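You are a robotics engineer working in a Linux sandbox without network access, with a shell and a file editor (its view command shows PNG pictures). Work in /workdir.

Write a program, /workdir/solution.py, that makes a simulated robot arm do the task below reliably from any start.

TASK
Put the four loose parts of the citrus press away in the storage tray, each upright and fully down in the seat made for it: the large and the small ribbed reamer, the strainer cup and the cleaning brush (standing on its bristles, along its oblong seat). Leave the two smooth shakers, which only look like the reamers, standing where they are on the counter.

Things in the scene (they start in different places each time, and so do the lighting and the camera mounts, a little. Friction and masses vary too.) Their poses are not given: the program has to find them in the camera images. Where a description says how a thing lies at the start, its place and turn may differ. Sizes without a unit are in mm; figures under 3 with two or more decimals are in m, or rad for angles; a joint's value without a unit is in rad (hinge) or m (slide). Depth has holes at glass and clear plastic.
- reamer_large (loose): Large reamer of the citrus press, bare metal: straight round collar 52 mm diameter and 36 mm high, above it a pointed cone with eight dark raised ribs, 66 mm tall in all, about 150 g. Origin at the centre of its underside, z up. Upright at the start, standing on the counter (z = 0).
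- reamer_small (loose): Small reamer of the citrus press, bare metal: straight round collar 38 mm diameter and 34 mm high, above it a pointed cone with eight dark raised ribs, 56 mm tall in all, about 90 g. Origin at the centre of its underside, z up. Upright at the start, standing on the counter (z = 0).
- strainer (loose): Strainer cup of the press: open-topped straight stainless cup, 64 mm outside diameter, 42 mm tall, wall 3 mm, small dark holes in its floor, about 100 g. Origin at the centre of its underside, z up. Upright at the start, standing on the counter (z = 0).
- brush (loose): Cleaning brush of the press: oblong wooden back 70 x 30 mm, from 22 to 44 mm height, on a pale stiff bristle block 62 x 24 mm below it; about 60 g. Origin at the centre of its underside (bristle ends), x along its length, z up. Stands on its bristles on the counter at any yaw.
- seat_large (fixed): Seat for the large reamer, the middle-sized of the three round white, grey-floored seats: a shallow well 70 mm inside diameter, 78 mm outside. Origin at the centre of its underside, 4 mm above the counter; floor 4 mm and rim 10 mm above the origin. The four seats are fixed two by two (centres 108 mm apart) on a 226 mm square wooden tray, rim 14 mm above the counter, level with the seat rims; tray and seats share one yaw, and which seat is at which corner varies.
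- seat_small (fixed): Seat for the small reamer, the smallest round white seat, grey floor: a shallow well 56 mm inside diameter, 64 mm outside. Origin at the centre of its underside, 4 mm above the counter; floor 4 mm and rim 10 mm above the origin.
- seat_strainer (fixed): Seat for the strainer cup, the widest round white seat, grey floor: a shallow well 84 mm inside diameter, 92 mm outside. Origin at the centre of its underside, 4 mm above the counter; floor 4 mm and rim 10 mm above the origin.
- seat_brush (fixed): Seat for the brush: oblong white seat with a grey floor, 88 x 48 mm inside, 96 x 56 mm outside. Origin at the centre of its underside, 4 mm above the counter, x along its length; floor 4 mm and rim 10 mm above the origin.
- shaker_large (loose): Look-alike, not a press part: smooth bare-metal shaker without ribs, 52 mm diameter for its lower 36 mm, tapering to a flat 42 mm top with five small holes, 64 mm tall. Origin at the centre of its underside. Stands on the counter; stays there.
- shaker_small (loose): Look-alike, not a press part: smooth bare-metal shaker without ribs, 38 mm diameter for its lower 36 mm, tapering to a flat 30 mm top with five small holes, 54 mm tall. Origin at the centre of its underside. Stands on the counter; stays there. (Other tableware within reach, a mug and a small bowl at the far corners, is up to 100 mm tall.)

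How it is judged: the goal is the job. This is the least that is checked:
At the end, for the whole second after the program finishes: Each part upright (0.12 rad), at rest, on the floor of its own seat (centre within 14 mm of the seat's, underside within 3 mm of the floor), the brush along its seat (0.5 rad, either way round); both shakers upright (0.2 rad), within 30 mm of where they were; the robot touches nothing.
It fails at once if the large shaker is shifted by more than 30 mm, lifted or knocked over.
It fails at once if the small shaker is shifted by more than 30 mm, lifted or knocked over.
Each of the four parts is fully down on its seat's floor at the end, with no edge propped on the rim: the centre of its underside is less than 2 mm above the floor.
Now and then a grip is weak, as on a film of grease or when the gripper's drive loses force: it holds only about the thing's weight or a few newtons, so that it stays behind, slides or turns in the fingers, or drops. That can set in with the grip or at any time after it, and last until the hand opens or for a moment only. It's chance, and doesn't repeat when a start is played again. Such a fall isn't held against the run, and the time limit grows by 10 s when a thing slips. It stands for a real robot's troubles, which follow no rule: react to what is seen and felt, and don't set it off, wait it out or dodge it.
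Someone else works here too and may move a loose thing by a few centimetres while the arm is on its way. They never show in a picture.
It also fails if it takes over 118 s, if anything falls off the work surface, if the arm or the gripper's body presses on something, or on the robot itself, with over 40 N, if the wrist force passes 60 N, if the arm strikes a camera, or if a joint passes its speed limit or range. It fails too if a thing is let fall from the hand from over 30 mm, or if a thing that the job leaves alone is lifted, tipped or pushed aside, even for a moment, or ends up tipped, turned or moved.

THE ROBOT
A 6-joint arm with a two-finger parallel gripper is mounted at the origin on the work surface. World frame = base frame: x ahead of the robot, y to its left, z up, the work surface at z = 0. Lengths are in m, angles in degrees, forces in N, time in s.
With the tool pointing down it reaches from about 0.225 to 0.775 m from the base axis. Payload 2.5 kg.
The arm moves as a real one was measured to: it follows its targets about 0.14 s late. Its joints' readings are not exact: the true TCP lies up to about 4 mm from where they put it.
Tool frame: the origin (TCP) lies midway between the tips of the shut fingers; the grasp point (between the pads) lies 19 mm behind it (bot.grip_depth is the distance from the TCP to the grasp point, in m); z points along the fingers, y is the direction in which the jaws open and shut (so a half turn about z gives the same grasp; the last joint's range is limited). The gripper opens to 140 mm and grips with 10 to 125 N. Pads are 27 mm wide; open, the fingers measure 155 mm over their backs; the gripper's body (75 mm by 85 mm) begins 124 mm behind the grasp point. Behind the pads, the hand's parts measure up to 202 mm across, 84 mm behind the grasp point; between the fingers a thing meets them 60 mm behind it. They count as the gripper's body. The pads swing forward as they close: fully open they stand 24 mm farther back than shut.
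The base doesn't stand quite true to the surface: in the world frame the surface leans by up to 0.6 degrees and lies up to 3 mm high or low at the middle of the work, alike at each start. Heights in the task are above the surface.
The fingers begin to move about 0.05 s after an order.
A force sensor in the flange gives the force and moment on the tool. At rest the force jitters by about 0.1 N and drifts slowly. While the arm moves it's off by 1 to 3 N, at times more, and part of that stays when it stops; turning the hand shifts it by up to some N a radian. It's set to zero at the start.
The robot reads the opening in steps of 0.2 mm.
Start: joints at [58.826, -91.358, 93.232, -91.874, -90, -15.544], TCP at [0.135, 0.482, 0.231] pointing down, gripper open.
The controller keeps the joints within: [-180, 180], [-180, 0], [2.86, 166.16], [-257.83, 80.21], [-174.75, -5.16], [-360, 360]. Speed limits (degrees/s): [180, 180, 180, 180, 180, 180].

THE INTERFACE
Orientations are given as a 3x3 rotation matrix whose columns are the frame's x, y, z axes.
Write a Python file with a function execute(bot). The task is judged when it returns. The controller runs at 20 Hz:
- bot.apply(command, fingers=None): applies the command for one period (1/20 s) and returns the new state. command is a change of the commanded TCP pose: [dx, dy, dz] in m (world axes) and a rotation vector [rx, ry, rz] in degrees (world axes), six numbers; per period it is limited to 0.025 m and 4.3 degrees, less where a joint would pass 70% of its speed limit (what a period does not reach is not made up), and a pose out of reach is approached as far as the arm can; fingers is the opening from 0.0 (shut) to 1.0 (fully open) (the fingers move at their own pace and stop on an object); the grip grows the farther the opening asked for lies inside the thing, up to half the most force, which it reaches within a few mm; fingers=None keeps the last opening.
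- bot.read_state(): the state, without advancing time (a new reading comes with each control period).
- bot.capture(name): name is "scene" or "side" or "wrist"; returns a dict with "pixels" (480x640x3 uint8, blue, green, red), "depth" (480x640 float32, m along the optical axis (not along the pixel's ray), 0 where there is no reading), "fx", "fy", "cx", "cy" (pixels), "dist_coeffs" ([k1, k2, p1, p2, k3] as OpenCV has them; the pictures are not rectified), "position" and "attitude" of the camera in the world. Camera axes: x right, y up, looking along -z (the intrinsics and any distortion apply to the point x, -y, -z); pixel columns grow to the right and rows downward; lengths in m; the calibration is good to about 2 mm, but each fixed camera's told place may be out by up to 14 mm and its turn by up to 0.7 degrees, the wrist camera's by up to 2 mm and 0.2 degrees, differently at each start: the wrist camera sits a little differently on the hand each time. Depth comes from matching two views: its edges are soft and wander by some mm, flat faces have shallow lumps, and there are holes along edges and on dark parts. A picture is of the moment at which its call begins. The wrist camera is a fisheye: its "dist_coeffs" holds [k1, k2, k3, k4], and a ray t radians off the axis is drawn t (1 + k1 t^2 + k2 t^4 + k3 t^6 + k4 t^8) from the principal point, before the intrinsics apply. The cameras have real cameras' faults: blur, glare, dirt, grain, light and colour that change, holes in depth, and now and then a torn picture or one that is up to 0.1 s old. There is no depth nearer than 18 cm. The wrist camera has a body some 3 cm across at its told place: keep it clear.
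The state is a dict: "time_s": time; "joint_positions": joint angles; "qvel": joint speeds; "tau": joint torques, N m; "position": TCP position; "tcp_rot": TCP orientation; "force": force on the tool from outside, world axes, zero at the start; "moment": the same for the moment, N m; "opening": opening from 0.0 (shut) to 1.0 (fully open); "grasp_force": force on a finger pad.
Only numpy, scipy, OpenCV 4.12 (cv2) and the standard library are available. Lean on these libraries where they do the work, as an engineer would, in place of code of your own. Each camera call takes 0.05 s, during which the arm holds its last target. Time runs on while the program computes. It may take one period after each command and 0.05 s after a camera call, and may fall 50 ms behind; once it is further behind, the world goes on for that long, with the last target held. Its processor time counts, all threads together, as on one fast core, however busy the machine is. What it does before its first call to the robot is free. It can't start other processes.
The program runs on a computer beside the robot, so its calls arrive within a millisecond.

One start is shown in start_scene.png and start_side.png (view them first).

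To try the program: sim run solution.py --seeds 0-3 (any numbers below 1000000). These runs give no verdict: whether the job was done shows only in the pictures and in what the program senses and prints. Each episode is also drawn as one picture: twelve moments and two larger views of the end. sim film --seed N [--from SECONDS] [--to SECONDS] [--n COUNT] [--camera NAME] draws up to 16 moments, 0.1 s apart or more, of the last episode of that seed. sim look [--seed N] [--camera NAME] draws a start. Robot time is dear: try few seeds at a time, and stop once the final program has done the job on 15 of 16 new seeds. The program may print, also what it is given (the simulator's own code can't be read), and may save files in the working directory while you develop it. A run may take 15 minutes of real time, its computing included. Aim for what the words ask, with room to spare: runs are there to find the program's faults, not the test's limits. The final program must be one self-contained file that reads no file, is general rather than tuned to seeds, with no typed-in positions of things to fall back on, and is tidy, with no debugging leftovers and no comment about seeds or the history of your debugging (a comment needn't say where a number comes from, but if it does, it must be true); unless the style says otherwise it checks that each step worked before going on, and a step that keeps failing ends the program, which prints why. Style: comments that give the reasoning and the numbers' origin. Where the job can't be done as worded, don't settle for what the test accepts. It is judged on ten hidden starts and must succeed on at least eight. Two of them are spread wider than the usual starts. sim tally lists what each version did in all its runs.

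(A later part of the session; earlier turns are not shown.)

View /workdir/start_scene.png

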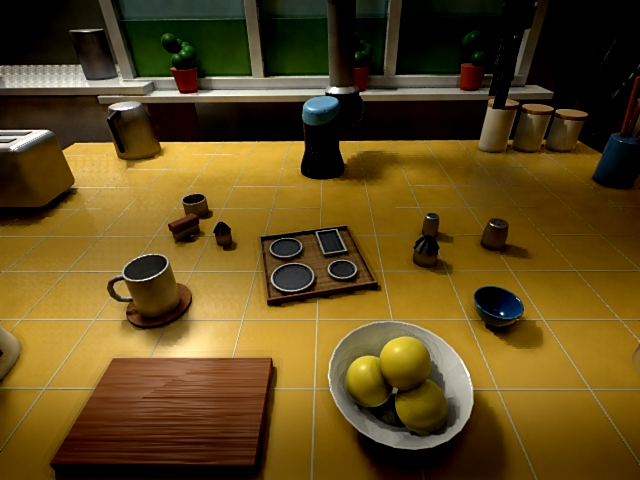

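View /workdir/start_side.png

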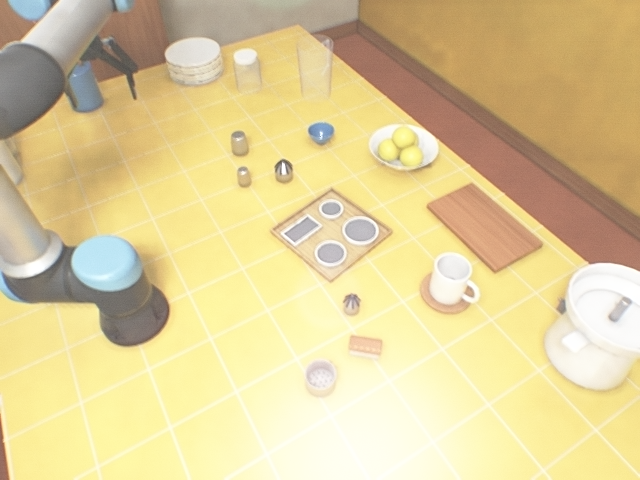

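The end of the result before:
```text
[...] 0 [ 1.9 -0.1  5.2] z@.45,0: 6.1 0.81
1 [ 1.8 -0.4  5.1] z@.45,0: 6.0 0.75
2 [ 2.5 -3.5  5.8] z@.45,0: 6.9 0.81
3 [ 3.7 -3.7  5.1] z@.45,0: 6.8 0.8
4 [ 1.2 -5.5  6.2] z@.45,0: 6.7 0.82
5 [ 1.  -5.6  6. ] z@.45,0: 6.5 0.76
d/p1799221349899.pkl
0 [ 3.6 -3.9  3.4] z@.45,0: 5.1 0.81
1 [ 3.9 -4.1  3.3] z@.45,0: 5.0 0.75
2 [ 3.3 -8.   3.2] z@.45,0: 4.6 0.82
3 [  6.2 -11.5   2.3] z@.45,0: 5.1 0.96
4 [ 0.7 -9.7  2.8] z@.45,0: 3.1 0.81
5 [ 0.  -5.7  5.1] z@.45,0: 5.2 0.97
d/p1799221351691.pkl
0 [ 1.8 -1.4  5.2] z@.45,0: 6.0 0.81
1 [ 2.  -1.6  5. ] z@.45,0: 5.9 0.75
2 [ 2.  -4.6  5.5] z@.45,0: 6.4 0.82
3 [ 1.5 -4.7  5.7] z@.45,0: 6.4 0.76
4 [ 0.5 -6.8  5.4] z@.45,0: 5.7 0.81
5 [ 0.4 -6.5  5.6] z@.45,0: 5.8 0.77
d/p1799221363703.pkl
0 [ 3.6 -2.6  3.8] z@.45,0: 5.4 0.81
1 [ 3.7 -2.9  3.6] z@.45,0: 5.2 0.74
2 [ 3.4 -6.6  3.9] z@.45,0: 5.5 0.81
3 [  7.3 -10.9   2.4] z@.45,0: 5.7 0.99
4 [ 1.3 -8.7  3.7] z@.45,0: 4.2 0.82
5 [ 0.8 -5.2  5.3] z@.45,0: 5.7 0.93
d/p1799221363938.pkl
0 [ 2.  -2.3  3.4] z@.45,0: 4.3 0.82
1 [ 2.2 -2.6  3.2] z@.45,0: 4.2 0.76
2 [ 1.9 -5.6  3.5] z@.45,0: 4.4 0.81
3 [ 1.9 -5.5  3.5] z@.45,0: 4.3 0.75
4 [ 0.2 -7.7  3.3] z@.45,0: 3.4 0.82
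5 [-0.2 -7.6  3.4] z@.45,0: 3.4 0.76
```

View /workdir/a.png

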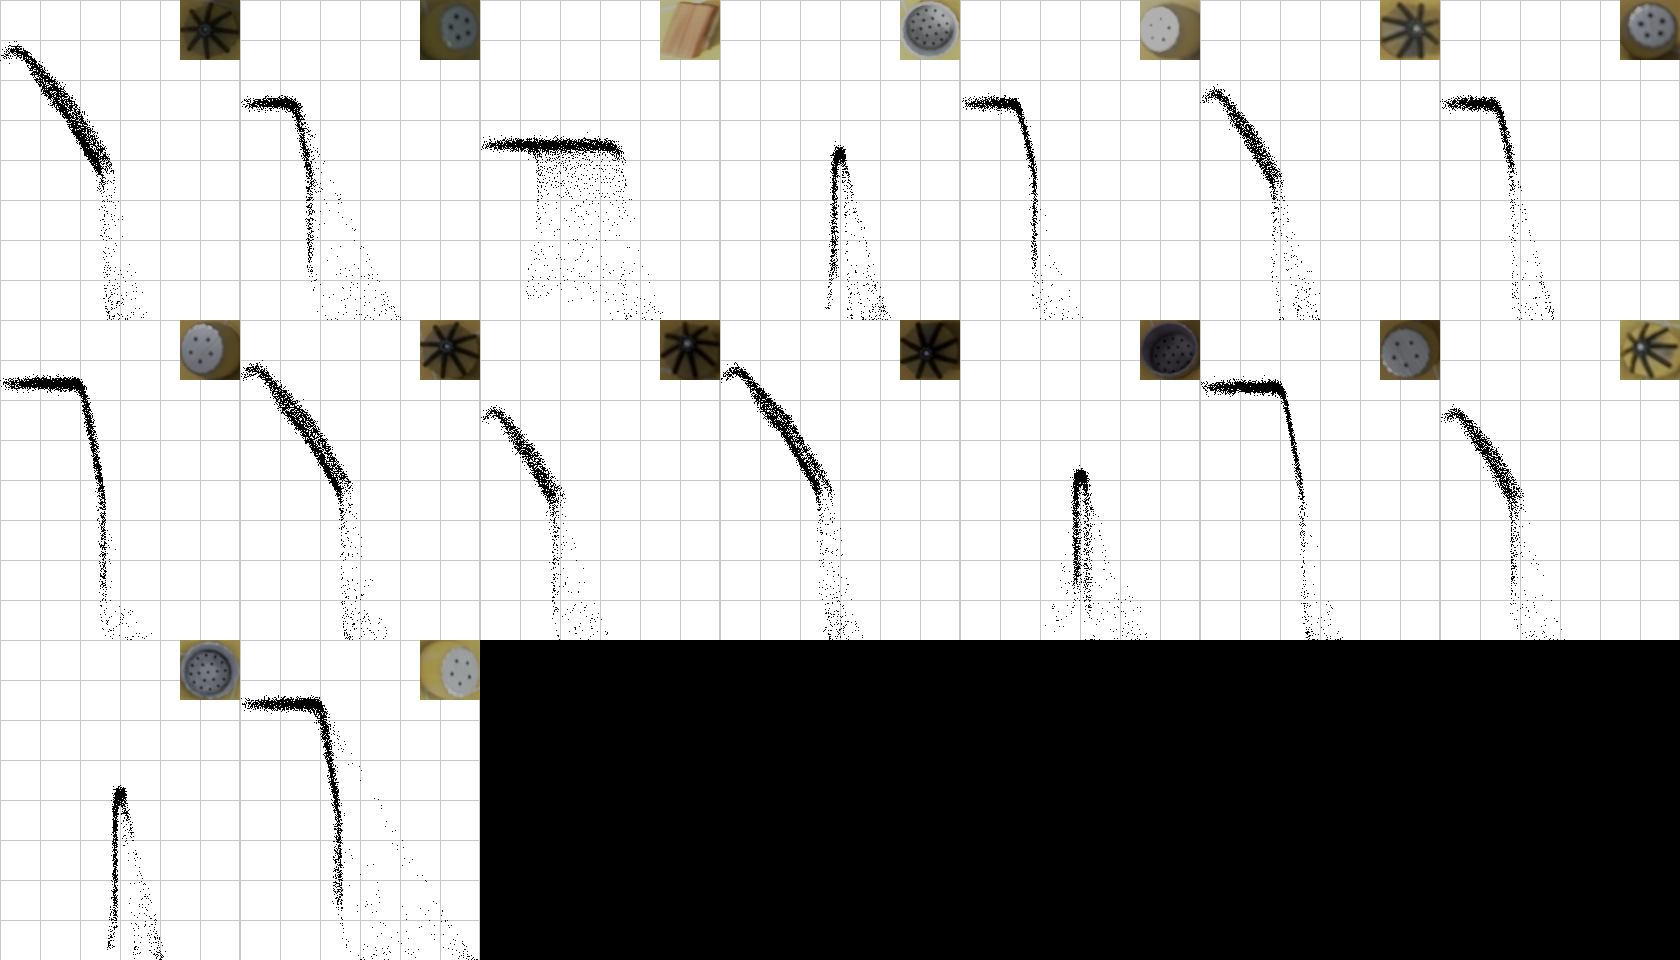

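```bash
cd /workdir; cat > solution.py <<'E'
"""Put the four parts of the citrus press into their seats in the storage tray.

The fixed cameras (told place out by up to 14 mm) only say where to look. Everything
the hand acts on is measured with the wrist camera, by fitting the known shapes to
depth: the light varies widely and bare metal mirrors the counter, whereas a reamer's
cone and a shaker's flat top differ by some 20 mm in depth.

Each part is located, gripped, measured in the hand, carried low, lowered until it
touches, and looked at again. Whatever goes wrong, the next try starts from a fresh
look; a part found lying down is first stood up on the counter.

Lengths are in m and angles in rad. "Height" means height above the counter.
"""
from collections import namedtuple

import cv2
import numpy as np
from scipy import ndimage
from scipy.optimize import least_squares, linear_sum_assignment
from scipy.spatial import cKDTree
from scipy.spatial.transform import Rotation

cv2.setNumThreads(1)  # all threads' processor time is charged, so more gain nothing

MM = 1e-3
UP = np.array([0.0, 0.0, 1.0])
PERIOD = 0.05
TIME_LIMIT = 118.0
STROKE = 140 * MM
REACH = (0.235, 0.765)      # the stated reach, less 10 mm at either end
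TRAVEL_HEIGHT = 125 * MM    # empty hand: clears the 100 mm tableware
CARRY_HEIGHT = 36 * MM      # a part's underside: 22 mm over the rims, yet a short fall
SEAT_FLOOR = 8 * MM
RIM_HEIGHT = 14 * MM
TRAY_HALF = 113 * MM
SEAT_OFFSET = 54 * MM
MAX_TRIES = 6               # per part


class Setback(Exception):
    """A step did not work; the part is tried again from a fresh look."""


class GiveUp(Exception):
    """The job cannot be finished."""


# ----------------------------------------------------------------------- geometry

def turn(rotvec):
    return Rotation.from_rotvec(rotvec).as_matrix()


def angle_between(a, b):
    return np.arctan2(np.linalg.norm(np.cross(a, b)), a @ b)


def swing(a, b):
    """Rotation vector of the shortest turn from direction a to direction b."""
    axis = np.cross(a, b)
    return axis / max(np.linalg.norm(axis), 1e-9) * angle_between(a, b)


def wrap(angle, period=2 * np.pi):
    return (angle + period / 2) % period - period / 2


def bearing(p):
    return np.arctan2(p[1], p[0])


def direction(angle):
    return np.array([np.cos(angle), np.sin(angle), 0.0])


def flat_distance(a, b):
    return np.hypot(a[..., 0] - b[..., 0], a[..., 1] - b[..., 1])


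def pointing_down(heading):
    """Tool orientation with the fingers down and the camera's side towards heading."""
    return np.column_stack([direction(heading), direction(heading - np.pi / 2), -UP])


def thin_out(points, count):
    return points[np.linspace(0, len(points) - 1, min(count, len(points))).astype(int)]


class Pose(namedtuple("Pose", "rot pos")):
    def to_world(self, local):
        return local @ self.rot.T + self.pos

    def to_local(self, world):
        return (world - self.pos) @ self.rot

    def moved(self, shift):
        return Pose(self.rot, self.pos + shift)

    def compose(self, inner):
        return Pose(self.rot @ inner.rot, self.to_world(inner.pos))

    def inverse(self):
        return Pose(self.rot.T, -self.pos @ self.rot)

    @property
    def tilt(self):
        return angle_between(self.rot[:, 2], UP)


# ------------------------------------------------------------- shapes of the things

class Shape:
    """A thing's surface as points with normals, and how it is gripped.

    widths: its size across the jaws, along its x and y. grip_level: the middle of the
    straight band that the pads hold. tip_level: where the fingertips go on an upright
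    part, low on that band but 6 mm or more over the rim once the part is seated.
    """
    SPACING = 1.5 * MM

    def __init__(self, points, normals, widths, grip_level, tip_level):
        self.points, self.normals = points, normals
        self.tree = cKDTree(points)
        self.sparse = np.random.default_rng(0).permutation(len(points))[:700]
        self.widths = np.array(widths) * MM
        self.round = widths[0] == widths[1]
        self.radius = np.hypot(points[:, 0], points[:, 1]).max()
        self.height = points[:, 2].max()
        self.grip_level, self.tip_level = grip_level * MM, tip_level * MM

    @classmethod
    def turned(cls, profile, grip_level=0, tip_level=0):
        """A round thing from its (radius, z) outline in mm, starting underneath."""
        outline = np.array(profile) * MM
        points, normals = [], []
        for a, b in zip(outline, outline[1:]):
            length = np.linalg.norm(b - a)
            dr, dz = (b - a) / length
            for share in cls.steps(length):
                r, z = a + share * (b - a)
                around = 2 * np.pi * cls.steps(2 * np.pi * r)
                c, s, one = np.cos(around), np.sin(around), np.ones_like(around)
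                points.append(np.column_stack([r * c, r * s, z * one]))
                normals.append(np.column_stack([dz * c, dz * s, -dr * one]))
        width = 2 * max(r for r, _ in profile)
        return cls(np.vstack(points), np.vstack(normals), (width, width), grip_level, tip_level)

    @classmethod
    def blocks(cls, blocks, grip_level, tip_level):
        """A stack of (length, width, bottom, top) blocks in mm, gripped by the last."""
        points, normals = [], []
        for length, width, bottom, top in blocks:
            size = np.array([length, width, top - bottom]) * MM
            corner = np.array([-length / 2, -width / 2, bottom]) * MM
            for axis in range(3):
                for side in (0, 1):
                    shares = [[side] if k == axis else cls.steps(size[k]) for k in range(3)]
                    face = corner + size * np.stack(np.meshgrid(*shares), -1).reshape(-1, 3)
                    points.append(face)
                    normals.append(np.tile(np.eye(3)[axis] * (2 * side - 1), (len(face), 1)))
        return cls(np.vstack(points), np.vstack(normals), blocks[-1][:2], grip_level, tip_level)

    @classmethod
    def steps(cls, length):
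        count = int(np.ceil(length / cls.SPACING))
        return (np.arange(count) + 0.5) / count

    def outline(self, pose):
        return pose.to_world(self.points[self.sparse])


# Sizes are the task's. The cones' outlines, ribs averaged in, were read off depth
# pictures, and so was the thickness of the strainer's floor.
SHAPES = {
    "reamer_large": Shape.turned(
        [(0, 0), (26, 0), (26, 37), (16, 53), (4, 67.5), (0, 67)], 21, 12),
    "reamer_small": Shape.turned(
        [(0, 0), (19, 0), (19, 35), (12, 46), (4, 56.5), (0, 56)], 20, 12),
    "strainer": Shape.turned(
        [(0, 0), (32, 0), (32, 42), (29, 42), (29, 4), (0, 4)], 22, 13),
    "brush": Shape.blocks([(62, 24, 0, 22), (70, 30, 22, 44)], 33, 17),
    "shaker_large": Shape.turned([(0, 0), (26, 0), (26, 36), (21, 64), (0, 64)]),
    "shaker_small": Shape.turned([(0, 0), (19, 0), (19, 36), (15, 54), (0, 54)]),
}
# Inside half length and half width of each part's seat.
SEATS = {
    "reamer_large": (35 * MM, 35 * MM),
    "reamer_small": (28 * MM, 28 * MM),
    "strainer": (42 * MM, 42 * MM),
    "brush": (44 * MM, 24 * MM),
}


# ---------------------------------------------------------------------- the hand

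def tip_setback(opening):
    """How far the fingertips stand behind the TCP: they swing on an arc, and a 100 mm
    link with a 5 mm offset gives the stated 24 mm when fully open."""
    return 0.1 * (1 - np.sqrt(1 - ((opening / 2 - 5 * MM) / 0.1) ** 2))


def hand_clearance(tool, opening, obstacles):
    """Least distance from the obstacle points to a generous hull of the hand."""
    x, y, z = tool.to_local(obstacles).T
    back = -z - tip_setback(opening)
    # Across the jaws: pad backs at 7.5 mm, linkage at 31 mm ((202 - 140) / 2).
    half_y = opening / 2 + np.interp(back, [0, 0.02, 0.07], [0.008, 0.013, 0.033])
    # Edgewise: pads, links, body, wrist; the camera juts out on the +x side only.
    half_x = np.interp(back, [0.05, 0.06, 0.12, 0.13, 0.22, 0.25],
                       [0.014, 0.022, 0.022, 0.045, 0.045, 0.065])
    half_x = np.where((x > 0) & (back > 0.19), 0.095, half_x)
    # Heights are known better than outlines, so room below the tips counts threefold.
    gaps = np.maximum([abs(x) - half_x, abs(y) - half_y, -3 * back], 0)
    return np.sqrt((gaps ** 2).sum(0)).min(initial=1.0)


def reachable(tool):
    """Whether the wrist, some 0.34 m behind the TCP, stays within the arm's reach."""
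    wrist = tool.pos - 0.34 * tool.rot[:, 2]
    leaning = angle_between(tool.rot[:, 2], -UP) > 0.3
    low, high = (0.28, 0.72) if leaning else REACH
    return low <= np.hypot(*wrist[:2]) <= high


class Arm:
    """Smooth straight moves of the commanded pose, with force and grip watched."""

    def __init__(self, bot):
        self.bot = bot
        self.state = bot.read_state()
        self.target = self.pose
        self.fingers = self.state["opening"]
        self.held_width = None
        self.slips = 0

    @property
    def pose(self):
        return Pose(self.state["tcp_rot"], self.state["position"])

    @property
    def opening(self):
        return self.state["opening"] * STROKE

    @property
    def time_left(self):
        return TIME_LIMIT - self.state["time_s"]

    def step(self, target=None):
        target = target or self.target
        spin = Rotation.from_matrix(target.rot @ self.target.rot.T).as_rotvec(degrees=True)
        self.state = self.bot.apply(np.r_[target.pos - self.target.pos, spin], self.fingers)
        self.target = target

    def wait(self, seconds):
        for _ in range(round(seconds / PERIOD)):
            self.step()

    def settle(self):
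        """Let the arm, 0.14 s late, catch up; a picture may be 0.1 s old on top."""
        for _ in range(14):
            self.step()
            if np.abs(self.state["qvel"]).max() < 0.6:
                break
        # What the controller cut off a move is not made up: adopt where the arm is.
        if np.linalg.norm(self.pose.pos - self.target.pos) > 3 * MM:
            self.wait(0.3)
            self.target = self.pose

    def set_opening(self, width, wait=False):
        self.fingers = float(np.clip(width / STROKE, 0, 1))
        if wait:
            self.wait(0.15)
            for _ in range(40):
                before = self.opening
                self.step()
                if abs(self.opening - before) < 0.3 * MM:
                    break

    def grip_lost(self):
        """The fingers close in once the part's straight band has slid out of them."""
        return self.held_width is not None and self.opening < self.held_width - 3 * MM

    @staticmethod
    def angles(tool):
        """Heading and lean. The heading is kept within half a turn of the bearing, so
        that interpolating it never winds up the last joint."""
        lean = swing(-UP, tool.rot[:, 2])
        heading = bearing(turn(-lean) @ tool.rot[:, 0])
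        return np.r_[bearing(tool.pos) + wrap(heading - bearing(tool.pos)), lean]

    def move(self, goal, speed=0.4, force_limit=None):
        """Move in a straight line. Returns False if the force changed by more than
        force_limit on the way; the arm has then stopped where it touched."""
        start = self.target
        first, last = self.angles(start), self.angles(goal)
        spin = np.linalg.norm(last - first)
        last_joint = spin + abs(wrap(bearing(goal.pos) - bearing(start.pos)))
        # 75 and 110 degrees/s stay under the controller's caps of 86 and 126.
        seconds = max(np.linalg.norm(goal.pos - start.pos) / speed,
                      spin / np.radians(75), last_joint / np.radians(110))
        ramp = 5 if speed > 0.05 else 1
        profile = np.convolve(np.ones(int(seconds / PERIOD) + 1), np.ones(ramp))
        rest_force = self.state["force"]  # the sensor drifts, so only changes count
        for share in np.cumsum(profile) / profile.sum():
            heading, *lean = first + share * (last - first)
            self.step(Pose(turn(lean) @ pointing_down(heading),
                           start.pos + share * (goal.pos - start.pos)))
            if self.grip_lost():
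                self.held_width = None
                self.wait(0.4)
                raise Setback("it slipped out of the fingers")
            if force_limit and np.linalg.norm(self.state["force"] - rest_force) > force_limit:
                self.halt()
                return False
        return True

    def halt(self):
        """Pull the target, which runs ahead of the arm, back to where the arm is."""
        here = self.pose.pos
        while (gap := np.linalg.norm(here - self.target.pos)) > 1e-6:
            self.step(self.target.moved((here - self.target.pos) * min(1, 0.02 / gap)))


# -------------------------------------------------------------------- perception

class View:
    """One depth picture as world points, with their heights above the counter."""
    _rays = {}

    def __init__(self, shot, tray=None, arm=None):
        """arm is given for the wrist camera, to mask the fingers."""
        self.shot = shot
        self.camera = Pose(shot["attitude"], shot["position"])
        depth = shot["depth"].copy()
        world = self.rays() @ self.camera.rot.T.astype(np.float32) * depth[..., None]
        world += self.camera.pos.astype(np.float32)
        if arm is not None:
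            depth[self.finger_mask(world, depth, arm)] = 0
        self.depth = depth
        # Soft edges leave points hanging between a thing and the counter behind it.
        kernel = np.ones((3, 3), np.uint8)
        jump = cv2.dilate(depth, kernel) - cv2.erode(np.where(depth > 0, depth, 9), kernel)
        self.points = world[(depth > 0) & (jump < 0.04 * depth)]
        self.plane = self.fit_counter(tray, (30, 12, 6, 4) if arm is None else (8, 4, 2, 2))
        self.heights = self.points[:, 2] - self.counter(self.points)

    def rays(self):
        """Per pixel, the camera-frame point at unit depth."""
        s = self.shot
        key = (s["fx"], s["fy"], s["cx"], s["cy"], *s["dist_coeffs"])
        if key not in self._rays:
            # The lens is smooth: undistort every eighth pixel and interpolate.
            rows, cols = s["depth"].shape
            grid = np.dstack(np.meshgrid(np.arange(0, cols + 1, 8.0), np.arange(0, rows + 1, 8.0)))
            lens = cv2.fisheye if self.fisheye else cv2
            flat = lens.undistortPoints(grid.reshape(-1, 1, 2), self.matrix, s["dist_coeffs"])
            u, v = np.meshgrid(np.arange(cols, dtype=np.float32) / 8,
                               np.arange(rows, dtype=np.float32) / 8)
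            xy = cv2.remap(flat.reshape(grid.shape).astype(np.float32), u, v, cv2.INTER_LINEAR)
            self._rays[key] = np.dstack([xy[..., 0], -xy[..., 1], -np.ones_like(u)])
        return self._rays[key]

    @property
    def fisheye(self):
        return len(self.shot["dist_coeffs"]) == 4

    @property
    def matrix(self):
        s = self.shot
        return np.array([[s["fx"], 0, s["cx"]], [0, s["fy"], s["cy"]], [0, 0, 1]])

    @staticmethod
    def finger_mask(world, depth, arm):
        near = (depth > 0) & (depth < 0.25)
        x, y, z = arm.pose.to_local(world[near]).T
        mask = np.zeros(depth.shape, np.uint8)
        mask[near] = ((abs(x) < 19 * MM) & (abs(y) > arm.opening / 2 - 3 * MM)
                      & (abs(y) < arm.opening / 2 + 25 * MM)
                      & (z < 5 * MM - tip_setback(arm.opening)))
        return cv2.dilate(mask, np.ones((5, 5), np.uint8)) > 0

    def fit_counter(self, tray, bands):
        """The counter's plane in this picture, which absorbs the camera's errors in
        height and lean. The tray's floor, only 4 mm higher, is left out."""
        p = self.points[::31].astype(float)
        p = p[(abs(p[:, 2]) < 0.04) & (p[:, 0] > -0.1) & (np.hypot(p[:, 0], p[:, 1]) < 0.9)]
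        if tray is not None:
            p = p[abs(tray.to_local(p)[:, :2]).max(1) > TRAY_HALF + 20 * MM]
        if len(p) < 200:
            raise Setback("the picture shows too little of the counter")
        terms = np.column_stack([p[:, :2], np.ones(len(p))])
        plane = np.array([0, 0, np.median(p[:, 2])])
        for band in bands:
            near = abs(p[:, 2] - terms @ plane) < band * MM
            plane = np.linalg.lstsq(terms[near], p[near, 2], rcond=None)[0]
        return plane

    def counter(self, p):
        return p[..., 0] * self.plane[0] + p[..., 1] * self.plane[1] + self.plane[2]

    def depth_beyond(self, points):
        """How far behind each point the wrist camera saw a surface; NaN if it saw none."""
        local = self.camera.to_local(points) * [1, -1, -1]
        pixels = cv2.fisheye.distortPoints((local[:, :2] / local[:, 2:]).reshape(-1, 1, 2),
                                           self.matrix, self.shot["dist_coeffs"])
        u, v = pixels.reshape(-1, 2).T
        seen = ndimage.map_coordinates(self.depth, [v, u], order=0)
        return np.where(seen > 0, seen - local[:, 2], np.nan)

    def raised(self):
        """The points that stand clear above the tray's rims."""
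        return self.points[(self.heights > RIM_HEIGHT + 5 * MM) & (self.heights < 0.14)]


class Grid:
    """The counter within reach, in square cells."""
    CELL = 4 * MM
    ORIGIN = np.array([-0.1, -0.9])
    SHAPE = (260, 450)

    @classmethod
    def index(cls, points):
        """Cell of each point; what lies outside lands in the border cells."""
        cells = ((points[..., :2] - cls.ORIGIN) / cls.CELL).astype(int)
        return (cells[..., 0].clip(0, cls.SHAPE[0] - 1), cells[..., 1].clip(0, cls.SHAPE[1] - 1))

    @classmethod
    def centres(cls, cells):
        return cls.ORIGIN + (np.asarray(cells) + 0.5) * cls.CELL

    @classmethod
    def tops(cls, points, heights):
        """Greatest height in each cell; -1 where there is no point."""
        tops = np.full(cls.SHAPE, -1, np.float32)
        np.maximum.at(tops, cls.index(points), heights.astype(np.float32))
        tops[[0, -1]] = tops[:, [0, -1]] = -1
        return tops

    @classmethod
    def disc(cls, radius):
        size = 2 * int(np.ceil(radius / cls.CELL)) + 1
        return cv2.getStructuringElement(cv2.MORPH_ELLIPSE, (size, size))


def clusters(points, least):
    """Split points into groups that are apart when seen from above."""
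    cells = Grid.index(points)
    labels = ndimage.label(Grid.tops(points, points[:, 2]) > -1, np.ones((3, 3)))[0][cells]
    return [points[labels == k].astype(float)
            for k in np.flatnonzero(np.bincount(labels) >= least) if k]


def align(shape, points, pose, view, upright, rounds=10):
    """Point-to-plane ICP of a shape to points; an upright fit cannot tilt."""
    middle = UP * shape.height / 2
    for scale in np.geomspace(6 * MM, 1.5 * MM, rounds):
        local = pose.to_local(points)
        distance, nearest = shape.tree.query(local, eps=0.5)
        normals = shape.normals[nearest]
        error = ((local - shape.points[nearest]) * normals).sum(1)
        # Faces turned away cannot have been seen; this parts the cup's two wall faces.
        facing = ((pose.to_local(view.camera.pos) - local) * normals).sum(1) > -0.03
        weight = facing / (1 + (distance / scale) ** 2) ** 2
        slope = np.hstack([normals, np.cross(local - middle, normals)])
        lock = 1e6 if upright else 1e-5
        damping = np.diag([0.02, 0.02, 0.02, lock, lock, 1e6 if shape.round else 1e-5])
        change = np.linalg.solve(slope.T * weight @ slope + damping, slope.T @ (weight * error))
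        rot = turn(change[3:])
        pose = pose.compose(Pose(rot, change[:3] + middle - rot @ middle))
    return pose


def agreement(shape, points, pose, view):
    """0 to 1: the share of the points about the shape that lie on it, times the share
    of its visible faces that the camera did not see straight through."""
    local = pose.to_local(points)
    about = (abs(local[:, :2]) < shape.widths / 2 + 8 * MM).all(1)
    if shape.round:
        about &= np.hypot(local[:, 0], local[:, 1]) < shape.radius + 8 * MM
    faces = shape.outline(pose)
    sight = view.camera.pos - faces
    sight /= np.linalg.norm(sight, axis=1, keepdims=True)
    faces = faces[(shape.normals[shape.sparse] @ pose.rot.T * sight).sum(1) > 0.4]
    beyond = view.depth_beyond(faces)
    matched, through = (abs(beyond) < 4 * MM).sum(), (beyond > 6 * MM).sum()
    if about.sum() < 40 or matched < 0.25 * len(faces):
        return 0.0
    return (shape.tree.query(local[about])[0] < 2.5 * MM).mean() * matched / (matched + through)


Fit = namedtuple("Fit", "score name pose")
GOOD_FIT = 0.75


def best_fit(fits):
    return max(fits, key=lambda fit: fit.score, default=Fit(0.0, None, None))


def fit_shape(name, points, guess, view, upright):
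    pose = align(SHAPES[name], points, guess, view, upright)
    return Fit(agreement(SHAPES[name], points, pose, view), name, pose)


def footprint(points):
    """Centre, length and heading of the least rectangle around the points."""
    centre, size, angle = cv2.minAreaRect(points[:, :2].astype(np.float32))
    return np.array(centre), max(size), np.radians(angle + 90 * (size[1] > size[0]))


def fit_standing(points, view):
    """The upright thing, on the counter or the tray, that best explains a cluster."""
    top = np.percentile(points[:, 2], 98)
    centre, _, heading = footprint(points[points[:, 2] > top - 12 * MM])
    fits = []
    for name, shape in SHAPES.items():
        base = np.r_[centre, top - shape.height]
        if -7 * MM < base[2] - view.counter(base) < RIM_HEIGHT + 3 * MM:
            fits.append(fit_shape(name, points, Pose(turn(UP * heading), base), view, True))
    return best_fit(fits)


def fit_fallen(name, points, view):
    """A part in any attitude: start from leaning, lying and upside-down guesses."""
    shape = SHAPES[name]
    centre, _, heading = footprint(points)
    top = np.percentile(points[:, 2], 98)
    attitudes = [turn(UP * heading), turn(UP * heading) @ turn([np.pi, 0, 0])]
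    for quarter in range(8 if shape.round else 4):
        about = direction(heading + quarter * np.pi / (4 if shape.round else 2))
        attitudes += [turn(about * tilt) @ turn(UP * heading) for tilt in (0.4, np.pi / 2)]
    few, fits = thin_out(points, 100), []
    for rot in attitudes:
        hull = shape.outline(Pose(rot, np.zeros(3)))
        middle = (hull.min(0) + hull.max(0))[:2] / 2
        guess = Pose(rot, np.r_[centre - middle, top - hull[:, 2].max()])
        pose = align(shape, few, guess, view, False, rounds=8)
        fits.append(Fit(agreement(shape, few, pose, view), name, pose))
    return fit_shape(name, points, best_fit(fits).pose, view, False)


def pieces(cluster):
    """The cluster and, if it is too long for one thing, its halves and thirds: things
    that touch, or nearly, merge into one cluster."""
    points = thin_out(cluster, 900)
    centre, length, heading = footprint(points)
    if length < 85 * MM:
        return [thin_out(points, 300)]
    if length > 0.2:
        return []
    along = (points[:, :2] - centre) @ direction(heading)[:2]
    ends = [points[side * along > length / 2 - reach]
            for reach in (42 * MM, 68 * MM) for side in (-1, 1)]
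    return [thin_out(end, 300) for end in ends if len(end) > 60]


def recognise(view, fallen=None):
    """Poses, by name, of the things in a wrist picture. The part named by fallen is
    also sought in other attitudes, among the clusters that nothing standing explains."""
    fits, unexplained = [], []
    for cluster in clusters(view.raised(), 150):
        for points in pieces(cluster):
            fit = fit_standing(points, view)
            if fit.score > GOOD_FIT:
                fits.append(fit)
            if fit.score < GOOD_FIT or fit.name == fallen:
                unexplained.append(points)
    standing = best_fit(fit for fit in fits if fit.name == fallen)
    if fallen and standing.score < 0.93:
        unexplained.sort(key=lambda points: flat_distance(points.mean(0), view.camera.pos))
        for points in unexplained[:4]:
            if np.percentile(points[:, 2] - view.counter(points), 98) > 0.09:
                continue
            fit = fit_fallen(fallen, points, view)
            if fit.score > max(GOOD_FIT, standing.score) and fit.pose.tilt > 0.07:
                fits.append(fit)
                break
    return {fit.name: fit.pose for fit in sorted(fits, key=lambda fit: fit.score)}


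# ---------------------------------------------------------------------- the tray

def tray_relief(local):
    """Height of the bare tray over points in its frame, edges softened as depth has them."""
    outside = abs(local[..., :2]).max(-1) - TRAY_HALF
    return np.interp(outside / MM, [-8, -4, -2, 2], [4, 13, 13, 0]) * MM


def seat_relief(name, local):
    """What a seat adds to the tray's height over points in the seat's frame."""
    if SHAPES[name].round:
        outside = np.hypot(local[:, 0], local[:, 1]) - SEATS[name][0]
    else:
        outside = (abs(local[:, :2]) - SEATS[name]).max(1)
    return np.interp(outside / MM, [-2, 1, 3, 6], [4, 9, 9, 0]) * MM


def spot_tray(tops):
    """Rough pose of the tray: the best match of its relief over all places and turns."""
    image = np.where(tops > -1, tops, 0).clip(-0.005, 0.02).astype(np.float32)
    half = int((TRAY_HALF + 0.02) * np.sqrt(2) / Grid.CELL)
    offsets = np.dstack(np.mgrid[-half:half + 1, -half:half + 1]) * Grid.CELL
    best = (-np.inf, None)
    for yaw in np.radians(np.arange(0, 90, 5)):
        local = offsets @ turn(UP * yaw)[:2, :2]
        outside = abs(local).max(-1) - TRAY_HALF
        # The rim stands above both its sides, which a board or a bowl does not do.
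        rim = (outside > -8 * MM) & (outside < 2 * MM)
        sides = (outside > -18 * MM) & (outside < 14 * MM) & ~rim
        template = (rim / rim.sum() - sides / sides.sum()).astype(np.float32)
        _, score, _, (col, row) = cv2.minMaxLoc(cv2.filter2D(image, -1, template))
        if score > best[0]:
            best = (score, Pose(turn(UP * yaw), np.r_[Grid.centres((row, col)), 0]))
    return best[1]


def tray_points(view, tray):
    low = view.heights < RIM_HEIGHT + 4 * MM
    points, heights = view.points[low][::5], view.heights[low][::5]
    near = abs(tray.to_local(points)[:, :2]).max(1) < TRAY_HALF + 15 * MM
    return thin_out(np.column_stack([points[near, :2], heights[near]]), 4000)


def fit_tray(points, tray, layout):
    """Refine the tray's pose on (x, y, height) points; also returns the share it explains."""
    def posed(change):
        return Pose(turn(UP * change[2]) @ tray.rot, tray.pos + [change[0], change[1], 0])

    def errors(change):
        local = posed(change).to_local(points)
        seats = sum(seat_relief(name, seat.to_local(local)) for name, seat in layout.items())
        return tray_relief(local) + seats - points[:, 2]

    result = least_squares(errors, np.zeros(3), loss="soft_l1", f_scale=2 * MM,
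                           x_scale=[0.01, 0.01, 0.1], max_nfev=12, ftol=1e-4, gtol=None)
    return posed(result.x), (abs(result.fun) < 2.5 * MM).mean()


def assign_seats(points, tray):
    """Each seat's pose in the tray's frame: the corners that suit the four reliefs best."""
    local = tray.to_local(points)
    excess = points[:, 2] - tray_relief(local)
    corners = [np.array([x, y, 0]) * SEAT_OFFSET for x in (-1, 1) for y in (-1, 1)]
    options = {}
    for col, corner in enumerate(corners):
        near = abs(local - corner)[:, :2].max(1) < 50 * MM
        if near.sum() < 150:
            raise Setback("a corner of the tray is out of sight")
        for row, name in enumerate(SEATS):
            poses = [Pose(turn(UP * yaw), corner) for yaw in (0, np.pi / 2)]
            misfits = [abs(seat_relief(name, pose.to_local(local[near])) - excess[near]).mean()
                       for pose in poses]
            options[row, col] = (min(misfits), poses[int(np.argmin(misfits))])
    cost = [[options[row, col][0] for col in range(4)] for row in range(4)]
    return {name: options[row, col][1]
            for name, row, col in zip(SEATS, *linear_sum_assignment(cost))}


# ------------------------------------------------------------------------ the job

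Grasp = namedtuple("Grasp", "tool width opening")


class Job:
    def __init__(self, bot):
        self.bot = bot
        self.arm = Arm(bot)
        self.things = {}        # name -> last measured pose
        self.tray = None
        self.layout = {}        # name -> seat's pose in the tray's frame
        self.view = None        # the last wrist picture
        self.tops = None        # heights of everything but the things
        self.rough = None       # cells of tops known only from the fixed cameras
        self.level = 0.0        # z of the counter under the hand

    # ---- looking

    def overview(self):
        """Height map from the fixed cameras, and the places where a part may stand."""
        maps, places = [], []
        for camera in ("side", "scene"):
            view = View(self.bot.capture(camera))
            low = view.heights < 0.115  # higher up there is only the robot
            maps.append(Grid.tops(view.points[low], view.heights[low]))
            for cluster in clusters(view.raised(), 25):
                centre, length, _ = footprint(cluster)
                top = np.percentile(cluster[:, 2] - view.counter(cluster), 95)
                if (0.2 < np.hypot(*centre) < 0.8 and centre[0] > 0 and top < 0.085 and length < 0.17
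                        and all(flat_distance(centre, place) > 0.04 for place in places)):
                    places.append(centre)
        # The side camera looks down more steeply; the other fills in its gaps.
        return np.where(maps[0] > -1, maps[0], maps[1]), places

    def capture(self):
        self.arm.settle()
        self.view = View(self.bot.capture("wrist"), self.tray, self.arm)
        self.level = self.view.counter(self.arm.pose.pos)
        return self.view

    def look(self, fallen=None):
        """Take a wrist picture with the hand empty and bring the map up to date."""
        view = self.capture()
        found = recognise(view, fallen)
        self.things.update(found)
        low = view.heights < 0.115
        tops = Grid.tops(view.points[low], view.heights[low])
        seen = tops > -1
        covered = cv2.dilate(seen.astype(np.uint8), Grid.disc(0.02)) > 0
        self.tops[covered & self.rough] = 0
        self.rough &= ~covered
        self.tops[seen] = tops[seen]
        # Things are kept as shapes, so that one that moves leaves no ghost in the map.
        for name, pose in self.things.items():
            under = np.zeros(Grid.SHAPE, np.uint8)
            under[Grid.index(pose.to_world(SHAPES[name].points))] = 1
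            self.tops[cv2.dilate(under, Grid.disc(8 * MM)) > 0] = 0
        return found

    def obstacles(self, without, near=None):
        """World points on everything that stands on the counter, but for one part."""
        cells = np.argwhere(self.tops > RIM_HEIGHT / 2)
        points = [np.column_stack([Grid.centres(cells), self.tops[tuple(cells.T)] + self.level])]
        points += [SHAPES[name].outline(pose)
                   for name, pose in self.things.items() if name != without]
        points = np.vstack(points)
        return points if near is None else points[flat_distance(points, near) < 0.15]

    def travel(self, goal):
        """Empty-handed move: up to travel height, over, and only then down."""
        arm, z = self.arm, self.level + TRAVEL_HEIGHT
        if arm.target.pos[2] < z - 5 * MM:
            arm.move(arm.target.moved(UP * (z - arm.target.pos[2])), 0.3)
        above = goal.moved(UP * max(0, z - goal.pos[2]))
        line = np.linspace(arm.target.pos, above.pos, 21)
        radii = np.hypot(line[:, 0], line[:, 1])
        if radii.min() < min(0.28, radii[0], radii[-1]) - 0.01:  # go around the base
            around = bearing(line[radii.argmin()])
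            arm.move(Pose(pointing_down(around), 0.36 * direction(around) + UP * line[10, 2]))
        arm.move(above)
        if above.pos[2] > goal.pos[2]:
            arm.move(goal, 0.2)

    def look_at(self, place, height, fallen=None):
        """Look with the place in the upper half of the picture, clear of the fingers."""
        radius = np.clip(np.hypot(*place[:2]) - 0.07, 0.27, 0.68)
        spot = radius * direction(bearing(place)) + UP * (self.level + height)
        self.arm.set_opening(STROKE)
        self.travel(Pose(pointing_down(bearing(place)), spot))
        return self.look(fallen)

    def survey(self):
        """Identify the things and measure the tray, in one sweep across the counter."""
        tops, places = self.overview()
        self.tray = spot_tray(tops)
        self.tops, self.rough = tops.clip(0), np.ones(Grid.SHAPE, bool)
        groups = [[self.tray.pos[:2]]]
        for place in sorted(places, key=lambda place: flat_distance(place, self.tray.pos)):
            group = next((group for group in groups[1:]
                          if max(flat_distance(place, other) for other in group) < 0.3), None)
            groups.append([place]) if group is None else group.append(place)
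        start = bearing(self.arm.pose.pos)
        for group in sorted(groups, key=lambda group: abs(bearing(np.mean(group, 0)) - start)):
            if group is groups[0]:
                self.measure_tray()
            elif len(self.things) < len(SHAPES):
                self.look_at(np.mean(group, 0), 0.22)
        for name in SEATS:
            if name not in self.things:
                self.search(name, places)

    def measure_tray(self):
        for height in (0.16, 0.2, 0.24):
            try:
                self.look_at(self.tray.pos, height)
                view = self.view
                self.tray = spot_tray(Grid.tops(view.points, view.heights))
                points = tray_points(view, self.tray)
                self.tray, _ = fit_tray(points, self.tray, {})
                self.layout = assign_seats(points, self.tray)
                self.tray, explained = fit_tray(points, self.tray, self.layout)
                if explained > 0.88:
                    return
            except Setback as trouble:
                print(f"tray: {trouble}")
        raise GiveUp("the tray and its seats were not recognised")

    def search(self, name, places):
        """Look closely at each place that no known thing accounts for."""
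        for place in sorted(places, key=lambda place: flat_distance(place, self.arm.pose.pos)):
            if self.arm.time_left < 8:
                break
            known = any(flat_distance(place, pose.pos) < 0.03 for pose in self.things.values())
            if not known and name in self.look_at(place, 0.14, name):
                return
        raise Setback(f"{name} is nowhere to be seen")

    def find_again(self, name):
        """Measure a part afresh after a setback: where it was last, else anywhere."""
        last = self.things.pop(name, None)
        if last is not None:
            for height in (0.14, 0.24):
                if name in self.look_at(last.pos, height, name):
                    return
        self.search(name, self.overview()[1])

    def seat(self, name):
        """Pose of the middle of a seat's floor."""
        seat = self.tray.compose(self.layout[name])
        return seat.moved(UP * (self.view.counter(seat.pos) + SEAT_FLOOR - seat.pos[2]))

    def is_seated(self, name, pose):
        """Upright, at floor height, and with 2 mm or more between it and the rim all round."""
        shape, local = SHAPES[name], self.seat(name).inverse().compose(pose)
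        foot = local.to_world(shape.points[shape.points[:, 2] < 2 * MM])
        if shape.round:
            inside = np.hypot(foot[:, 0], foot[:, 1]).max() < SEATS[name][0] - 2 * MM
        else:
            inside = (abs(foot[:, :2]).max(0) < np.array(SEATS[name]) - 2 * MM).all()
            inside &= abs(wrap(bearing(local.rot[:, 0]), np.pi)) < 0.2
        return inside and pose.tilt < 0.07 and abs(local.pos[2]) < 3 * MM

    # ---- gripping

    def best_grasp(self, name, options):
        """Of (tool at the fingertips, width, penalty) options, the one with most room."""
        obstacles = self.obstacles(name, self.things[name].pos)
        now = self.arm.angles(self.arm.target)[0]
        best = (-np.inf, None)
        for tips, width, penalty in options:
            tool = tips.moved(tips.rot[:, 2] * tip_setback(width))
            if not reachable(tool):
                continue
            heading = self.arm.angles(tool)[0]
            penalty += 1.5 * MM * abs(heading - now) + 1.5 * MM * abs(heading - bearing(tool.pos))
            # Room at the part's sides forgives errors too, so wide jaws are preferred.
            for play in (13 * MM, 9 * MM, 6 * MM):
                room = hand_clearance(tool, width + 2 * play, obstacles)
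                score = min(room, 20 * MM) + min(room, play) + 0.7 * play - penalty
                if room > 2 * MM and score > best[0]:
                    best = (score, Grasp(tool, width, width + 2 * play))
                if room > 20 * MM:
                    break
        if best[1] is None:
            raise Setback("there is no room for the fingers")
        return best[1]

    def axial_grasp(self, name):
        """Down along the part's own axis; the brush preferably across its width."""
        shape, pose = SHAPES[name], self.things[name]
        tips = pose.to_world(UP * shape.tip_level)
        if shape.round:
            base = turn(swing(UP, pose.rot[:, 2]))
            return self.best_grasp(name, [
                (Pose(base @ pointing_down(heading), tips), shape.widths[0], 0)
                for heading in np.radians(np.arange(0, 360, 10))])
        return self.best_grasp(name, [
            (Pose(pose.rot @ pointing_down(k * np.pi / 2), tips),
             shape.widths[1 - k % 2], 12 * MM * (k % 2)) for k in range(4)])

    def pick(self, name):
        """Grip a standing part. It may be moved while the arm is on its way, so it is
        measured from above, and once more with the fingertips just over its top."""
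        arm, shape = self.arm, SHAPES[name]
        for _ in range(4):
            pose, grasp = self.things[name], self.axial_grasp(name)
            arm.set_opening(grasp.opening)
            self.travel(grasp.tool.moved(-grasp.tool.rot[:, 2] * (TRAVEL_HEIGHT - 0.01)))
            if not self.still_there(name, pose, grasp, 8 * MM):
                continue
            grasp = self.follow(name, pose, grasp)
            pose = self.things[name]
            # 80 mm: a shaker (64 mm) could also have been put beside the part.
            arm.move(grasp.tool.moved(-grasp.tool.rot[:, 2] * (80 * MM - shape.tip_level)), 0.25)
            if self.still_there(name, pose, grasp, 4 * MM):
                return self.close_on(name, self.follow(name, pose, grasp))
        raise Setback("it would not keep still")

    def still_there(self, name, pose, grasp, tolerance):
        fallen = name if pose.tilt > 0.05 else None
        if name not in self.look(fallen) and name not in self.look(name):
            raise Setback("it is no longer where it was")
        now = self.things[name]
        turned = 0 if SHAPES[name].round else wrap(
            bearing(now.rot[:, 0]) - bearing(pose.rot[:, 0]), np.pi)
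        obstacles = self.obstacles(name, now.pos)
        return (np.linalg.norm(now.pos - pose.pos) < tolerance and abs(turned) < 0.06
                and abs(now.tilt - pose.tilt) < 0.15
                and hand_clearance(grasp.tool, grasp.opening, obstacles) > 1.5 * MM)

    def follow(self, name, before, grasp):
        """The grasp, shifted to the part's latest measured place."""
        middle = UP * SHAPES[name].grip_level
        shift = self.things[name].to_world(middle) - before.to_world(middle)
        return grasp._replace(tool=grasp.tool.moved(shift))

    def close_on(self, name, grasp):
        """Go down around the part and grip it; returns its pose in the tool's frame."""
        arm = self.arm
        back = -grasp.tool.rot[:, 2]
        arm.move(grasp.tool.moved(back * ((arm.target.pos - grasp.tool.pos) @ back)), 0.05)
        if not arm.move(grasp.tool, 0.09, force_limit=8):
            raise Setback("the fingers met something on the way down")
        arm.wait(0.1)
        # 8 mm inside the part gives the full force and shows at once if it is lost.
        arm.set_opening(grasp.width - 8 * MM, wait=True)
        if abs(arm.opening - grasp.width) > 4 * MM:
            arm.set_opening(grasp.opening, wait=True)
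            raise Setback("the fingers did not close on its full width")
        arm.held_width = arm.opening
        return arm.pose.inverse().compose(self.things[name])

    def measure_in_hand(self, name, grip):
        """The part's pose in the tool's frame: it may have slid or turned in the fingers."""
        shape = SHAPES[name]
        for _ in range(3):
            view = self.capture()
            guess = self.arm.pose.compose(grip)
            points = view.raised()
            points = points[np.linalg.norm(points - guess.to_world(UP * shape.grip_level), axis=1) < 0.06]
            points = points[abs(self.arm.pose.to_local(points)[:, 1]) < self.arm.opening / 2 + 4 * MM]
            if len(points) < 100:
                continue
            points = thin_out(points.astype(float), 300)
            fit = fit_shape(name, points, guess, view, True)
            if fit.score < 0.93:
                free = best_fit(fit_shape(name, points, guess.moved(-UP * drop), view, False)
                                for drop in (0, 12 * MM, 24 * MM))
                if free.score > fit.score + 0.05:
                    fit = free
            if fit.score > GOOD_FIT - 0.1:
                return self.arm.pose.inverse().compose(fit.pose)
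        raise Setback("it is not in the hand as it was gripped")

    # ---- carrying and putting down

    def route(self, name, start, goal):
        """A turning point and the underside's height for a carry. Going around things
        is preferred to going over them: a part that drops then falls little, and onto
        nothing."""
        shape = SHAPES[name]
        points = self.obstacles(name)
        tops = Grid.tops(points, points[:, 2] - self.level)
        # The part and the pads pass 15 mm beside or over a thing; the linkage is 25 mm
        # wider but starts some 50 mm above the underside.
        reach = max(shape.radius, self.arm.opening / 2 + 12 * MM) + 15 * MM
        needed = np.maximum(cv2.dilate(tops, Grid.disc(reach)),
                            cv2.dilate(tops, Grid.disc(reach + 25 * MM)) - 50 * MM) + 15 * MM
        from_shakers = np.ones(Grid.SHAPE, np.uint8)
        for other in self.things.keys() - SEATS.keys():
            from_shakers[Grid.index(self.things[other].pos)] = 0
        from_shakers = cv2.distanceTransform(from_shakers, cv2.DIST_L2, 3) * Grid.CELL

        start, goal = start[:2], goal[:2]
        vias = (start + goal) / 2 + np.mgrid[-12:13, -12:13].reshape(2, -1).T * 0.025
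        share = np.linspace(0, 1, 40)[:, None, None]
        paths = np.concatenate([start + share * (vias - start), vias + share * (goal - vias)])
        cells = Grid.index(paths)
        heights = np.maximum(needed[cells].max(0), CARRY_HEIGHT)
        stride = np.linalg.norm(np.diff(paths, axis=0), axis=2)
        exposure = (stride * np.clip(1 - from_shakers[cells][1:] / 0.14, 0, 1)).sum(0)
        cost = stride.sum(0) + 5 * heights + 6 * exposure
        radii = np.linalg.norm(paths, axis=2)
        cost[(radii.min(0) < min(0.28, radii[0, 0], radii[-1, 0]) - MM)
             | (radii.max(0) > max(0.72, radii[0, 0], radii[-1, 0]) + MM)] += 10
        best = cost.argmin()
        return vias[best], float(heights[best])

    def over_seat(self, name, grip):
        """Tool pose that has the part upright on its seat, with room to open the hand."""
        seat, part = self.seat(name), self.arm.target.compose(grip)
        upright = turn(swing(part.rot[:, 2], UP)) @ part.rot
        if SHAPES[name].round:
            spins = np.radians(np.arange(-180, 180, 15))
        else:
            spins = bearing(seat.rot[:, 0]) - bearing(upright[:, 0]) + np.array([0, np.pi])
        obstacles = self.obstacles(name, seat.pos)
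        now = self.arm.angles(self.arm.target)[0]

        def merit(tool):
            heading = self.arm.angles(tool)[0]
            room = hand_clearance(tool, self.arm.opening + 16 * MM, obstacles[obstacles[:, 2] > self.level + 0.02])
            return (min(room, 15 * MM) - 3 * MM * abs(heading - now)
                    - 2 * MM * abs(heading - bearing(tool.pos)))

        return max((Pose(turn(UP * spin) @ upright, seat.pos).compose(grip.inverse())
                    for spin in spins), key=merit)

    def carry(self, name, grip):
        """Lift the part and bring it over its seat; returns its pose in the hand there."""
        arm = self.arm
        part = arm.target.compose(grip)
        via, height = self.route(name, part.pos, self.seat(name).pos)
        lowest = SHAPES[name].outline(part)[:, 2].min()
        arm.move(arm.target.moved(UP * (self.level + height - lowest)), 0.15)
        grip = self.measure_in_hand(name, grip)
        start = arm.target
        goal = self.over_seat(name, grip).moved(UP * (height - SEAT_FLOOR))
        legs = np.array([flat_distance(start.pos, via), flat_distance(via, goal.pos)])
        stops = [goal]
        if legs.sum() > flat_distance(start.pos, goal.pos) + 1.5 * MM:
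            first, last = arm.angles(start), arm.angles(goal)
            heading, *lean = first + (last - first) * legs[0] / legs.sum()
            stops.insert(0, Pose(turn(lean) @ pointing_down(heading),
                                 np.r_[via, max(start.pos[2], goal.pos[2])]))
        for stop in stops:
            # At 0.2 m/s a part that drops out mostly stays on its feet.
            if not arm.move(stop, 0.2, force_limit=15):
                raise Setback("it struck something on the way")
        return self.measure_in_hand(name, grip)

    def set_down(self, goal):
        """Lower the part to goal, the last 10 mm by feel. Returns how much too early it
        touched. 5 N is above the sensor's 1 to 3 N error in motion."""
        arm = self.arm
        if arm.move(goal.moved(UP * 10 * MM), 0.1, force_limit=8):
            arm.wait(0.1)
            arm.move(goal.moved(-UP * 5 * MM), 0.02, force_limit=5)
        return arm.pose.pos[2] - goal.pos[2]

    def let_go(self):
        arm = self.arm
        arm.held_width = None
        arm.set_opening(arm.opening + 16 * MM, wait=True)
        arm.move(arm.target.moved(-arm.target.rot[:, 2] * 0.1), 0.25)

    def place(self, name, grip):
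        arm = self.arm
        for last_try in (False, True):
            # Seat and part now come from one picture, so the camera's and the joints'
            # errors cancel between them.
            tray, explained = fit_tray(tray_points(self.view, self.tray), self.tray, self.layout)
            if explained > 0.8:
                self.tray = tray
            goal = self.over_seat(name, grip)
            above = goal.moved(UP * max(arm.target.pos[2] - goal.pos[2], 15 * MM))
            arm.move(above, 0.1)
            # The rim stands 6 mm over the floor: touching 3.5 mm early may mean the rim.
            if self.set_down(goal) < 3.5 * MM or last_try:
                break
            arm.move(above, 0.1)
            grip = self.measure_in_hand(name, grip)
        self.things[name] = arm.pose.compose(grip)
        self.let_go()
        if name not in self.look() and name not in self.look(name):
            raise Setback("it was not seen after the release")

    def recover(self, name):
        """After a setback, get the hand empty without letting anything fall."""
        arm = self.arm
        if arm.held_width is not None:
            # Lower until the part touches, at most until the tips are just over the rims.
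            depth = arm.target.pos[2] - self.level - RIM_HEIGHT
            try:
                arm.move(arm.target.moved(-UP * max(depth, 0)), 0.04, force_limit=5)
            except Setback:
                pass
        if flat_distance(arm.pose.pos, arm.target.pos) < 0.01 and arm.pose.pos[2] < self.level + 0.11:
            if name in self.things:
                self.things[name] = Pose(np.eye(3), arm.pose.pos)
            self.let_go()

    # ---- the whole job

    def put_away(self, name):
        grip = self.pick(name)
        self.place(name, self.carry(name, grip))
        if not self.is_seated(name, self.things[name]):
            raise Setback("it is not properly in its seat")

    def run(self):
        self.survey()
        tries = dict.fromkeys(SEATS, 0)
        todo, doubtful = set(SEATS), set()
        while todo:
            name = min(todo, key=lambda name: (
                tries[name] // 2, name not in doubtful,
                flat_distance(self.things[name].pos, self.arm.pose.pos) if name in self.things else 0))
            if tries[name] == MAX_TRIES:
                raise GiveUp(f"{name} is not seated after {MAX_TRIES} tries")
            if self.arm.time_left < 8:
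                raise GiveUp(f"no time is left for {', '.join(sorted(todo))}")
            try:
                if name in doubtful:
                    self.find_again(name)
                    doubtful.discard(name)
                if not self.is_seated(name, self.things[name]):
                    self.put_away(name)
                todo.discard(name)
                print(f"{self.arm.state['time_s']:.1f} s: {name} is seated")
            except Setback as trouble:
                print(f"{self.arm.state['time_s']:.1f} s: {name}: {trouble}")
                tries[name] += 1
                doubtful.add(name)
                self.recover(name)


def execute(bot):
    try:
        Job(bot).run()
        print("All four parts are in their seats.")
    except (GiveUp, Setback) as reason:
        print(f"Stopped: {reason}")
E
cat > off.py <<'E'
import pickle,glob,time,numpy as np,solution as S
from solution import *
class A: pass
for f in sorted(glob.glob('d/p*.pkl')):
    o=pickle.load(open(f,'rb'));print(f)
    class B:
        def capture(s,n):return o[n]
        def read_state(s):return o['views'][0][1]
    J=Job(B());t=time.process_time();tops,pl=J.overview();tr=spot_tray(tops)
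    print(' overview %.2fs'%(time.process_time()-t),np.round(pl,2).tolist(),tr.pos.round(3),np.degrees(bearing(tr.rot[:,0])))
    for i,(c,s) in enumerate(o['views']):
        a=A();a.pose=Pose(s['tcp_rot'],s['position']);a.opening=s['opening']*.14
        t=time.process_time();v=View(c,tr,a);t1=time.process_time();r=recognise(v);t2=time.process_time()
        out=[]
        for cl in clusters(v.raised(),150):
            for p in pieces(cl):
                ft=fit_standing(p,v)
                if ft.name and ft.score>.2: out.append('%s %.2f %s'%(ft.name,ft.score,(np.r_[ft.pose.pos[:2],ft.pose.pos[2]-v.counter(ft.pose.pos)]*1e3).round(1)))
        print(' ',i,'%.3f %.3f'%(t1-t,t2-t1),' | '.join(out))
        if i in(2,3):
            t=time.process_time();T=spot_tray(Grid.tops(v.points,v.heights));p=tray_points(v,T);T,e0=fit_tray(p,T,{})
            try:L=assign_seats(p,T)
            except Setback as e: print(e);continue
            T,e=fit_tray(p,T,L);print('    tray %.2fs'%(time.process_time()-t),round(e0,2),round(e,3),{n:(T.compose(L[n]).pos[:2]*1e3).round(1).tolist() for n in L})
E
OMP_NUM_THREADS=1 python3 off.py
```

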